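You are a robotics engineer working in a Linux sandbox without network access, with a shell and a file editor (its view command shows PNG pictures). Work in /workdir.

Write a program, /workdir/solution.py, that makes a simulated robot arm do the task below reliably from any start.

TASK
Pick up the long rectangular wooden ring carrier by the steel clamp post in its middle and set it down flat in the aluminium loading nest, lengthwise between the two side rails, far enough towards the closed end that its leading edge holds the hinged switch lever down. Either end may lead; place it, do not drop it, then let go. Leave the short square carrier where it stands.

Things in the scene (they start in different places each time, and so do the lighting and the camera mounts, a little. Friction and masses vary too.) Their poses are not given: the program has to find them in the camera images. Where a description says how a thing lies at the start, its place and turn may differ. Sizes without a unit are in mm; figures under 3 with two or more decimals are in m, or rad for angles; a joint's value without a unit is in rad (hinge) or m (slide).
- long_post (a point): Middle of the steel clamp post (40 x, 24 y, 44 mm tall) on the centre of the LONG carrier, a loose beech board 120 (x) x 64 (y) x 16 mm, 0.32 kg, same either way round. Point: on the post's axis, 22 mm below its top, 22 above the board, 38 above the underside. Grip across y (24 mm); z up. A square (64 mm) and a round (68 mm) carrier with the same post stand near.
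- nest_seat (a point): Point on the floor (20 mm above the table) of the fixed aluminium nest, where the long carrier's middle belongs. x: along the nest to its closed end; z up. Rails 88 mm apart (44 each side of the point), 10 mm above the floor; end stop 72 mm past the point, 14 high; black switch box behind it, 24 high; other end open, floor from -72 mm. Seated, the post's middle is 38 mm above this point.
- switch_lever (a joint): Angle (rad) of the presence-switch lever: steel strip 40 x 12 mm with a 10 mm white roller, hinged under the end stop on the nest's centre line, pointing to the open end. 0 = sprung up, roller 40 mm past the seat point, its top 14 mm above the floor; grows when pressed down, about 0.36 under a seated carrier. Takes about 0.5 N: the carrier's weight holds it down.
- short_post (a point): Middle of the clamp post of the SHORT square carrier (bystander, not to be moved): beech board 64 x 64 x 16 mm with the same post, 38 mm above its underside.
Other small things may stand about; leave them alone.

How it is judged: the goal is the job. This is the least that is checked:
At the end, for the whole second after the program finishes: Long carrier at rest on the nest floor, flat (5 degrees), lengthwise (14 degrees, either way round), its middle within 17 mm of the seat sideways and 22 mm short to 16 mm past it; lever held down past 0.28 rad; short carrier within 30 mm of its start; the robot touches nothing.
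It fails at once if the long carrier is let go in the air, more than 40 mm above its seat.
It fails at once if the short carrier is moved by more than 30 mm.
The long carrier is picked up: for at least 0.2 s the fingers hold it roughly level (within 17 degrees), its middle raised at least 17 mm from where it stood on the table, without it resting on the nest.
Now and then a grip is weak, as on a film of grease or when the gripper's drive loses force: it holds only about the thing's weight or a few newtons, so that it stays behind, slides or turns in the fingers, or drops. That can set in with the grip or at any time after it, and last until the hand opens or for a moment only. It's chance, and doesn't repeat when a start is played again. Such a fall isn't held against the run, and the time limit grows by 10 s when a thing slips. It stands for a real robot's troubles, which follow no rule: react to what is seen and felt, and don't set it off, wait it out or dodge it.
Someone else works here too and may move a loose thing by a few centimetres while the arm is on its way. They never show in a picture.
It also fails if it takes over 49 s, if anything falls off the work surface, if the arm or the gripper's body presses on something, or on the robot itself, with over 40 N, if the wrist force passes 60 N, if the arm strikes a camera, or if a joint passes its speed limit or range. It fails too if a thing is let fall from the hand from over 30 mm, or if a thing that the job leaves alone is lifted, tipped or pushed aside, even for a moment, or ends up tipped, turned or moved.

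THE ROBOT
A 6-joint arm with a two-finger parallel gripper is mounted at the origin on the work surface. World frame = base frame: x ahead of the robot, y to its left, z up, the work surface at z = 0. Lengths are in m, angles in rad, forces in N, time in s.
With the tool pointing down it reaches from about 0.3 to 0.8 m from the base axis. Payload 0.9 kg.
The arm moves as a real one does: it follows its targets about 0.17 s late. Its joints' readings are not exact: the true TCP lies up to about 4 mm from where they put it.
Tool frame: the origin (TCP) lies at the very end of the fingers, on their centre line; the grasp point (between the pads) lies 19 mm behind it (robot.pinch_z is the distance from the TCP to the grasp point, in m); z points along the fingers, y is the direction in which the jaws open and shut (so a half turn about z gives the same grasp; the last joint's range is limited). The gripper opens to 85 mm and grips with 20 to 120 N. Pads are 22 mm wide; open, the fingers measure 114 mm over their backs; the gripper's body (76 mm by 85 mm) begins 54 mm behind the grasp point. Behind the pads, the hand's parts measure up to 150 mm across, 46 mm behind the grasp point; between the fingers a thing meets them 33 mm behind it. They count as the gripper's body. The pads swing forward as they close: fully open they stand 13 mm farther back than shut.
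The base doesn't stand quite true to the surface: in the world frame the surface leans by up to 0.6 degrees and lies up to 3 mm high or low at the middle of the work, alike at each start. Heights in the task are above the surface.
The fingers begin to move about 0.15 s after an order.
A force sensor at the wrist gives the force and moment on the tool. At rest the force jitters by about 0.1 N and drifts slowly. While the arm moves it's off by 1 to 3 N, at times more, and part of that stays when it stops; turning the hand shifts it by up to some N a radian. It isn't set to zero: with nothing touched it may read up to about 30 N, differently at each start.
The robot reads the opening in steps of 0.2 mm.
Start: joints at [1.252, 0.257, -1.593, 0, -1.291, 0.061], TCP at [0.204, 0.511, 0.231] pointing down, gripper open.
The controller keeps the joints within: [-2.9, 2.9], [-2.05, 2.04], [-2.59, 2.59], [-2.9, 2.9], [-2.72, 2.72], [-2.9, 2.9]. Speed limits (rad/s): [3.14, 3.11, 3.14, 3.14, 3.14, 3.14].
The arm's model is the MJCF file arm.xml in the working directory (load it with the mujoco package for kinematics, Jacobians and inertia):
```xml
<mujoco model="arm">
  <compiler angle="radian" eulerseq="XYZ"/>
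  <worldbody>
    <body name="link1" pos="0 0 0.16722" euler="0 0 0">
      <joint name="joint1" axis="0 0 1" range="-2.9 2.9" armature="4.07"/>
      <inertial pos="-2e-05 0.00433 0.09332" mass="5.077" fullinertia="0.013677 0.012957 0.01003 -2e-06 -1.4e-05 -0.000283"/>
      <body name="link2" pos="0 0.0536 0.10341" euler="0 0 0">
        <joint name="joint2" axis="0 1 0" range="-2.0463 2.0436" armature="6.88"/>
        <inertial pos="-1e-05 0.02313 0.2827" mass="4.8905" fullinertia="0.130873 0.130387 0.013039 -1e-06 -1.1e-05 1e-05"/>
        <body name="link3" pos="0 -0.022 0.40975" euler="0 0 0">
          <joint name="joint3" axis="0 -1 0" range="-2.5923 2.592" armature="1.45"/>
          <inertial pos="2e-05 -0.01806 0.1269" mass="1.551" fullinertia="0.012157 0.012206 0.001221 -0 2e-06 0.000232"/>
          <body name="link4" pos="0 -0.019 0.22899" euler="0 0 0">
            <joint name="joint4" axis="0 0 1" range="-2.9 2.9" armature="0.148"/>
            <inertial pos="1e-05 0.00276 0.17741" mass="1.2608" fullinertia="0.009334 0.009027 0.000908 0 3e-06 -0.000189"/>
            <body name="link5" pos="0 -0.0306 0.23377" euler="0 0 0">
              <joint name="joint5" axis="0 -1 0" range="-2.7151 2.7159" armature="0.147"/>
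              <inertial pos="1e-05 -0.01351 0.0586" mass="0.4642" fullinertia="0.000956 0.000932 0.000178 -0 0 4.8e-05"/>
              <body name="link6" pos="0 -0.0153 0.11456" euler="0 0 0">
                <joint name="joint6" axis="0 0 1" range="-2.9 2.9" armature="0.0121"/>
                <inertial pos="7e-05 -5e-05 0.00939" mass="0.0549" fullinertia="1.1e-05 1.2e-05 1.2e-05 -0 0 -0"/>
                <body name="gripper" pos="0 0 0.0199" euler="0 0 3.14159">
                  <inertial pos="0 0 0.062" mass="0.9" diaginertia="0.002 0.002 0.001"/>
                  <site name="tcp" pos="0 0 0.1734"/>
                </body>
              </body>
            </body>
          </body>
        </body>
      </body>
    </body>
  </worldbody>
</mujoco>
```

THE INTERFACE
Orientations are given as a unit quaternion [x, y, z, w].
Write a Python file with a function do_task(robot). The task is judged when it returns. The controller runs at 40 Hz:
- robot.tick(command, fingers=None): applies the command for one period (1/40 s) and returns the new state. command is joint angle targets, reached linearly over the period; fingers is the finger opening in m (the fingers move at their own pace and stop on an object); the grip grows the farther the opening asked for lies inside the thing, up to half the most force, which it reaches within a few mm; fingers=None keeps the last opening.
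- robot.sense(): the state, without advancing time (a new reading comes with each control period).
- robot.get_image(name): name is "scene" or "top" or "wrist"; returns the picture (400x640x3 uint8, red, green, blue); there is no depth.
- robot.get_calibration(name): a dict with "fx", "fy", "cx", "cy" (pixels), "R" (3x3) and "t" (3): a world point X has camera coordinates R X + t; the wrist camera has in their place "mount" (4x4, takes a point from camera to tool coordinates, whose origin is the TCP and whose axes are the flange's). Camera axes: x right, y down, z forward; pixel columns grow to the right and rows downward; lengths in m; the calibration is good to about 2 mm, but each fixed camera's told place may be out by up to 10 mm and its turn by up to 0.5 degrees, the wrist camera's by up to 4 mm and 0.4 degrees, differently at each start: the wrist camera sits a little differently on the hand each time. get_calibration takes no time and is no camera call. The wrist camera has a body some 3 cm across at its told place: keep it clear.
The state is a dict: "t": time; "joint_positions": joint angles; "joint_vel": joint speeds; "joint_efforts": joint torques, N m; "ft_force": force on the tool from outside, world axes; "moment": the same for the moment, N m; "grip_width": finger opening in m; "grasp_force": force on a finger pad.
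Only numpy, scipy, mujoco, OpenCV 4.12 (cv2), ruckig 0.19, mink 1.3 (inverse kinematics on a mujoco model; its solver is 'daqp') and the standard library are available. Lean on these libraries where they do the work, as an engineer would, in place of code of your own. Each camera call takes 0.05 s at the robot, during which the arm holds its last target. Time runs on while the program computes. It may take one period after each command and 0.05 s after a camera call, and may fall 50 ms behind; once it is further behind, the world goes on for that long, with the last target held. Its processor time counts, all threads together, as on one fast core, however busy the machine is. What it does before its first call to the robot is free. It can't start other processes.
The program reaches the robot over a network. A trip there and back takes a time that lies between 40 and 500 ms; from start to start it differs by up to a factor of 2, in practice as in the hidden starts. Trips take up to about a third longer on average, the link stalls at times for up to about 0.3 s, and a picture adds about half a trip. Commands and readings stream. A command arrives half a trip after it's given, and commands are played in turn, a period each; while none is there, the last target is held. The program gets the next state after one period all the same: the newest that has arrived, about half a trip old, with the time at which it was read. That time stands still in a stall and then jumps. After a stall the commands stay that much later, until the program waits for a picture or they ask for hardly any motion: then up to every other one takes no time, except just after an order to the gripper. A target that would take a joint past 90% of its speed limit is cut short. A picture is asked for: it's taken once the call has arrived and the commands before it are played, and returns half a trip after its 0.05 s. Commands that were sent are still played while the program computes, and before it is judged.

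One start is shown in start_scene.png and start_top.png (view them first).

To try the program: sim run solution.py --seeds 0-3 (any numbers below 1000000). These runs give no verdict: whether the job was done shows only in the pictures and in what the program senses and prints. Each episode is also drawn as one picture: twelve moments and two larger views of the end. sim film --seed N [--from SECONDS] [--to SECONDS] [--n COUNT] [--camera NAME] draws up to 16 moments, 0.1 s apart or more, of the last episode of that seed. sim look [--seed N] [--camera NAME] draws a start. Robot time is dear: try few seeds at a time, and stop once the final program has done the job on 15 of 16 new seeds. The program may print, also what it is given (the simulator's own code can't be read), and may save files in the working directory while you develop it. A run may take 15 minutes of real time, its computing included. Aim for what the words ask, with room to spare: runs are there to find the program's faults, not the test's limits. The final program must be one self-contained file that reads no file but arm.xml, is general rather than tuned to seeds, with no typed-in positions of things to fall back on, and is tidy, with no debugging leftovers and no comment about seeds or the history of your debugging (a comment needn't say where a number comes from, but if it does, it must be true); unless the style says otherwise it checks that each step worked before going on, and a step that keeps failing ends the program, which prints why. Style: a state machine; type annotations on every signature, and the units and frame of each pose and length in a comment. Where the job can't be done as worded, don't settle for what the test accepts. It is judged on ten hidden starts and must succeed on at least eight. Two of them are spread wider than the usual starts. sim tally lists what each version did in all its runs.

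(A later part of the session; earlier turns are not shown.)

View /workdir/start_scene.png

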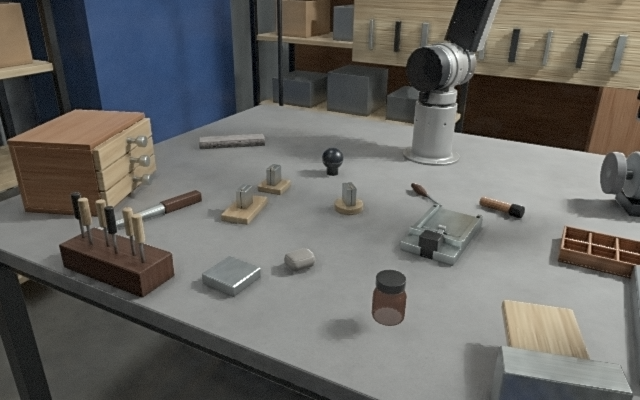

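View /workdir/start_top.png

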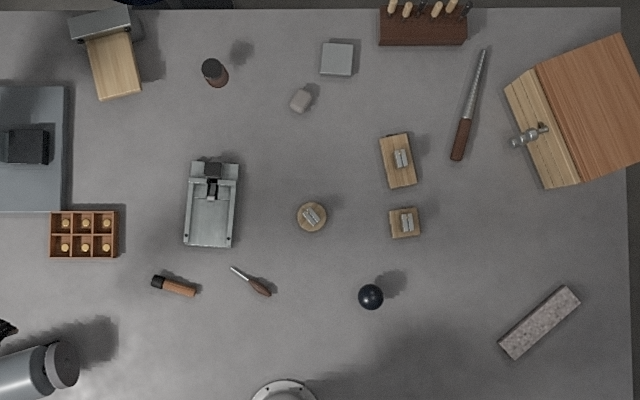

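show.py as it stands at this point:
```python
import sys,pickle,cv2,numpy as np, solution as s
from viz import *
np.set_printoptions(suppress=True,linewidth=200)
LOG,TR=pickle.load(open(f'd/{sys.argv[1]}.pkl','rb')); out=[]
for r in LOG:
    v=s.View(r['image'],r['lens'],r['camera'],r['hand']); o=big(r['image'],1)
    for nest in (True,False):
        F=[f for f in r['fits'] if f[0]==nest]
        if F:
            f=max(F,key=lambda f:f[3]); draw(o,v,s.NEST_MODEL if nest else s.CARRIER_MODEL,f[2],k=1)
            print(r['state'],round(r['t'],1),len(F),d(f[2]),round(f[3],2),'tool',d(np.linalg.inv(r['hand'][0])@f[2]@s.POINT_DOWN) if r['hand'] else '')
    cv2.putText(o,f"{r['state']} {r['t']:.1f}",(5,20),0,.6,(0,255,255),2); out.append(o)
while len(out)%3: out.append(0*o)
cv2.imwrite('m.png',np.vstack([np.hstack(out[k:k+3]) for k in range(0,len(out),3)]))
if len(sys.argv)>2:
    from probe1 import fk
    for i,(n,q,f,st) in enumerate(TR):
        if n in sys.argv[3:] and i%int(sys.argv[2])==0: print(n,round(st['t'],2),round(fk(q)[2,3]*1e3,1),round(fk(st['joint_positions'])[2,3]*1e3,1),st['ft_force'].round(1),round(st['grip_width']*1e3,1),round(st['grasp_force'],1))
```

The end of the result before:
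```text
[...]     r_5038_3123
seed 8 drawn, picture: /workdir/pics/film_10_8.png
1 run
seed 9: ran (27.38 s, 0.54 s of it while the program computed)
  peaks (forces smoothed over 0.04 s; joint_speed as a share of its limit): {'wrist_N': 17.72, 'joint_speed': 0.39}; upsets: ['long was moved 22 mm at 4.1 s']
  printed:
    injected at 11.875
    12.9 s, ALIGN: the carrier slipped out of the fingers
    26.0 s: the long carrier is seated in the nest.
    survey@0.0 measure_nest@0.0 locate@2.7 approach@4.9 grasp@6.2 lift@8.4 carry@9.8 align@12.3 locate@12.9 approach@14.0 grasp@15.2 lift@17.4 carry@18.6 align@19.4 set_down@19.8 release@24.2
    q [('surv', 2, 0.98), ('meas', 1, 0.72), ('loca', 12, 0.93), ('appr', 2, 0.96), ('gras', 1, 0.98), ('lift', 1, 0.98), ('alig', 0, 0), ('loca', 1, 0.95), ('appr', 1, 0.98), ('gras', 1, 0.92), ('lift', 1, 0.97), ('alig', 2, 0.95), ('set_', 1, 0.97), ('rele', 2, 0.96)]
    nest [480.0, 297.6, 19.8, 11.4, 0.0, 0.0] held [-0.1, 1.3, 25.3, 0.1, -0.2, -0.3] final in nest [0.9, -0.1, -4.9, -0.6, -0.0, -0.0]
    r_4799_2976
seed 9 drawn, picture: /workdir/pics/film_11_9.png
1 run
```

```bash
cd /workdir; python show.py r_5038_3123 | head -6; cp m.png m2.png; python show.py r_4799_2976 3 carry align
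```

View /workdir/m.png

View /workdir/m2.png

```text
survey 0.1 1 [506.1 306.4  20.1  11.1   0.    0. ] 0.9 tool 
survey 0.1 3 [ 579.6 -264.5   -0.   109.2    0.    -0. ] 0.87 tool 
measure_nest 2.9 1 [503.8 312.3  17.6  11.8  -0.   -0. ] 0.78 tool [-26.3  -6.  133.2  -0.7   0.   -0. ]
locate 5.6 1 [ 590.3 -247.5    1.1  110.7    1.5  -14.2] 0.76 tool [ 11.8  15.4 148.8  -1.5  -1.5 -14.2]
approach 6.8 3 [ 589.6 -247.6   -2.2  110.5    0.9   -0.4] 0.95 tool [ 0.3 -1.8 78.   0.3  0.5 13.8]
approach 8.0 2 [ 588.9 -247.8   -0.2  110.7    1.3   -0.2] 0.99 tool [ 0.3 -0.2 73.6 -0.1 -1.2 -0.1]
survey 0.1 1 [489.6 302.8  20.2  10.9  -0.    0. ] 0.93 tool 
survey 0.1 1 [ 561.  -108.    -0.2   53.9   -0.    -0. ] 0.98 tool 
measure_nest 2.7 1 [480.  297.6  19.8  11.4  -0.    0. ] 0.72 tool [-35.9   3.6 131.1  -0.5  -0.   -0. ]
locate 4.9 12 [ 533.6 -126.1   -5.2   53.7    0.    -0. ] 0.93 tool [-31.2 -11.  155.1   0.2  -0.   -0. ]
approach 6.2 2 [ 533.8 -125.2   -3.3   54.2   -0.3   -0.8] 0.96 tool [ 0.4 -0.6 73.6 -0.4  0.2 -0.7]
grasp 7.7 1 [ 533.9 -125.    -2.3   54.3   -0.1   -1.2] 0.98 tool [ 0.6  0.  25.2 -0.3  0.1 -1.1]
lift 9.8 1 [ 535.  -126.    76.2   54.2   -0.     0. ] 0.98 tool [ 0.3  1.9 24.5 -0.1  0.1  0.1]
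locate 14.0 1 [483.5 292.6  19.3  -6.1  -3.2  -6.8] 0.95 tool [  2.2   5.9 130.2  17.6   3.2  -6.8]
approach 15.2 1 [482.4 293.3  20.   -5.9  -3.2  -7.2] 0.98 tool [-2.  -0.5 75.5 -0.3 -0.  -0.5]
grasp 16.7 1 [482.3 294.   21.2  -5.9  -3.2  -6.8] 0.92 tool [-0.2 -0.4 25.  -0.  -0.   0.4]
lift 18.6 1 [482.4 292.   75.7  -6.   -3.3  -7.3] 0.97 tool [ 0.1  1.3 25.3  0.1  0.2 -0.1]
align 19.8 2 [480.  297.3  78.1  11.9   1.5  -0.1] 0.95 tool [-0.3  2.  22.7 -0.4 -1.4 -0.2]
set_down 24.2 1 [480.3 298.4  15.7  10.9  -1.2  -0.1] 0.97 tool [-0.1  1.3 25.3  0.1 -0.2 -0.3]
release 26.0 2 [481.2 297.4  15.1  10.8  -0.7  -1.2] 0.96 tool [  1.    2.3 100.7   0.2  -0.6  -1.3]
carry 9.78 101.2 100.8 [ -6.   -4.6 -12.4] 23.4 59.0
carry 9.85 101.2 100.9 [ -6.   -4.6 -12.3] 23.4 59.0
carry 9.93 101.1 101.0 [ -6.   -4.5 -12.4] 23.4 59.0
carry 10.01 101.1 101.2 [ -6.2  -4.2 -12.8] 23.4 59.0
carry 10.08 101.0 101.7 [ -6.7  -5.3 -12.7] 23.4 59.0
carry 10.15 100.9 102.6 [ -6.3  -5.3 -12.4] 23.4 59.0
carry 10.23 100.8 102.8 [ -6.2  -4.5 -12.5] 23.4 58.9
carry 10.31 100.7 102.6 [ -5.6  -5.5 -12.6] 23.4 58.9
carry 10.38 100.6 102.5 [ -5.6  -4.9 -12.6] 23.4 58.9
carry 10.45 100.4 102.5 [ -6.5  -4.6 -12.9] 23.4 58.9
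carry 10.53 100.3 102.4 [ -6.4  -4.6 -12.4] 23.4 58.9
carry 10.61 100.2 102.3 [ -6.2  -4.6 -12.8] 23.4 58.9
carry 10.68 100.0 102.2 [ -6.5  -5.5 -13.1] 23.4 58.9
carry 10.75 99.9 102.1 [ -6.3  -4.8 -12.2] 23.4 58.9
carry 10.82 99.8 102.1 [ -5.7  -4.3 -12.6] 23.4 58.9
carry 10.9 99.7 102.1 [ -5.1  -5.3 -12.3] 23.4 58.9
carry 10.97 99.7 102.1 [ -6.6  -4.4 -11.9] 23.4 58.9
carry 11.05 99.7 102.5 [ -6.5  -3.7 -12.8] 23.4 58.9
carry 11.12 99.7 102.7 [ -6.4  -4.3 -11.7] 23.4 58.9
carry 11.2 99.6 102.6 [ -6.1  -5.4 -13.2] 23.4 58.9
carry 11.28 99.6 102.6 [ -5.5  -5.1 -12.4] 23.4 58.9
carry 11.36 99.6 102.6 [ -6.3  -5.9 -12.9] 23.4 58.9
carry 11.43 99.6 102.6 [ -6.5  -4.8 -12.3] 23.4 58.9
carry 11.5 99.6 102.5 [ -6.4  -5.7 -12.3] 23.4 58.9
carry 11.57 99.6 102.6 [ -6.8  -5.8 -11.9] 23.4 58.9
carry 11.66 99.6 102.7 [ -7.5  -5.7 -13.5] 23.4 58.9
carry 11.72 99.6 102.7 [ -6.6  -4.9 -13.6] 23.4 58.9
carry 11.8 99.6 102.8 [ -6.5  -3.7 -12.4] 23.4 58.9
carry 11.88 99.5 102.7 [ -6.9  -5.3 -11.5] 23.4 58.9
carry 11.95 99.5 102.8 [ -6.1  -4.4 -12.4] 23.4 58.9
carry 12.03 99.5 102.7 [ -6.7  -4.9 -12. ] 23.4 58.9
carry 12.1 99.5 102.7 [-7.4 -3.7 -9.9] 24.7 0.0
carry 12.12 99.5 102.8 [-7.  -3.3 -9.4] 25.5 0.0
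carry 12.26 99.5 103.3 [-6.5 -4.9 -9. ] 26.0 0.0
align 12.33 99.5 103.3 [-6.4 -4.2 -8.5] 26.0 0.0
align 12.41 99.5 102.7 [-6.9 -4.6 -8.5] 26.0 0.0
align 12.48 99.5 101.9 [-7.2 -4.4 -8.6] 21.3 0.0
align 12.56 99.5 101.3 [-6.3 -4.8 -8.7] 12.2 0.0
align 12.62 99.5 100.9 [-6.4 -4.4 -8.8] 12.0 0.0
carry 18.69 101.0 100.7 [ -6.8  -4.7 -12.6] 23.4 60.0
carry 18.77 100.9 100.8 [ -6.8  -4.8 -12.7] 23.4 60.0
carry 18.84 100.9 100.9 [ -6.7  -4.6 -12.4] 23.4 60.0
carry 18.93 100.8 101.5 [ -7.4  -4.7 -12.4] 23.4 60.0
carry 19.0 100.6 102.4 [ -6.7  -4.4 -12.3] 23.4 60.0
carry 19.07 100.5 102.7 [ -6.6  -5.2 -12.6] 23.4 60.0
carry 19.15 100.4 102.6 [ -7.4  -5.2 -12.1] 23.4 60.0
carry 19.22 100.3 102.6 [ -6.9  -5.2 -12.5] 23.4 60.0
carry 19.29 100.3 102.7 [ -6.7  -5.  -12.3] 23.4 60.0
carry 19.37 100.3 102.6 [ -6.5  -4.9 -12.3] 23.4 60.0
align 19.45 100.3 102.2 [ -6.5  -4.7 -12.2] 23.4 60.0
align 19.52 100.3 102.0 [ -6.4  -5.1 -12.4] 23.4 60.0
align 19.6 100.3 101.8 [ -6.7  -4.9 -12.4] 23.4 60.0
align 19.68 100.3 101.6 [ -6.5  -4.6 -12.2] 23.4 60.0
```

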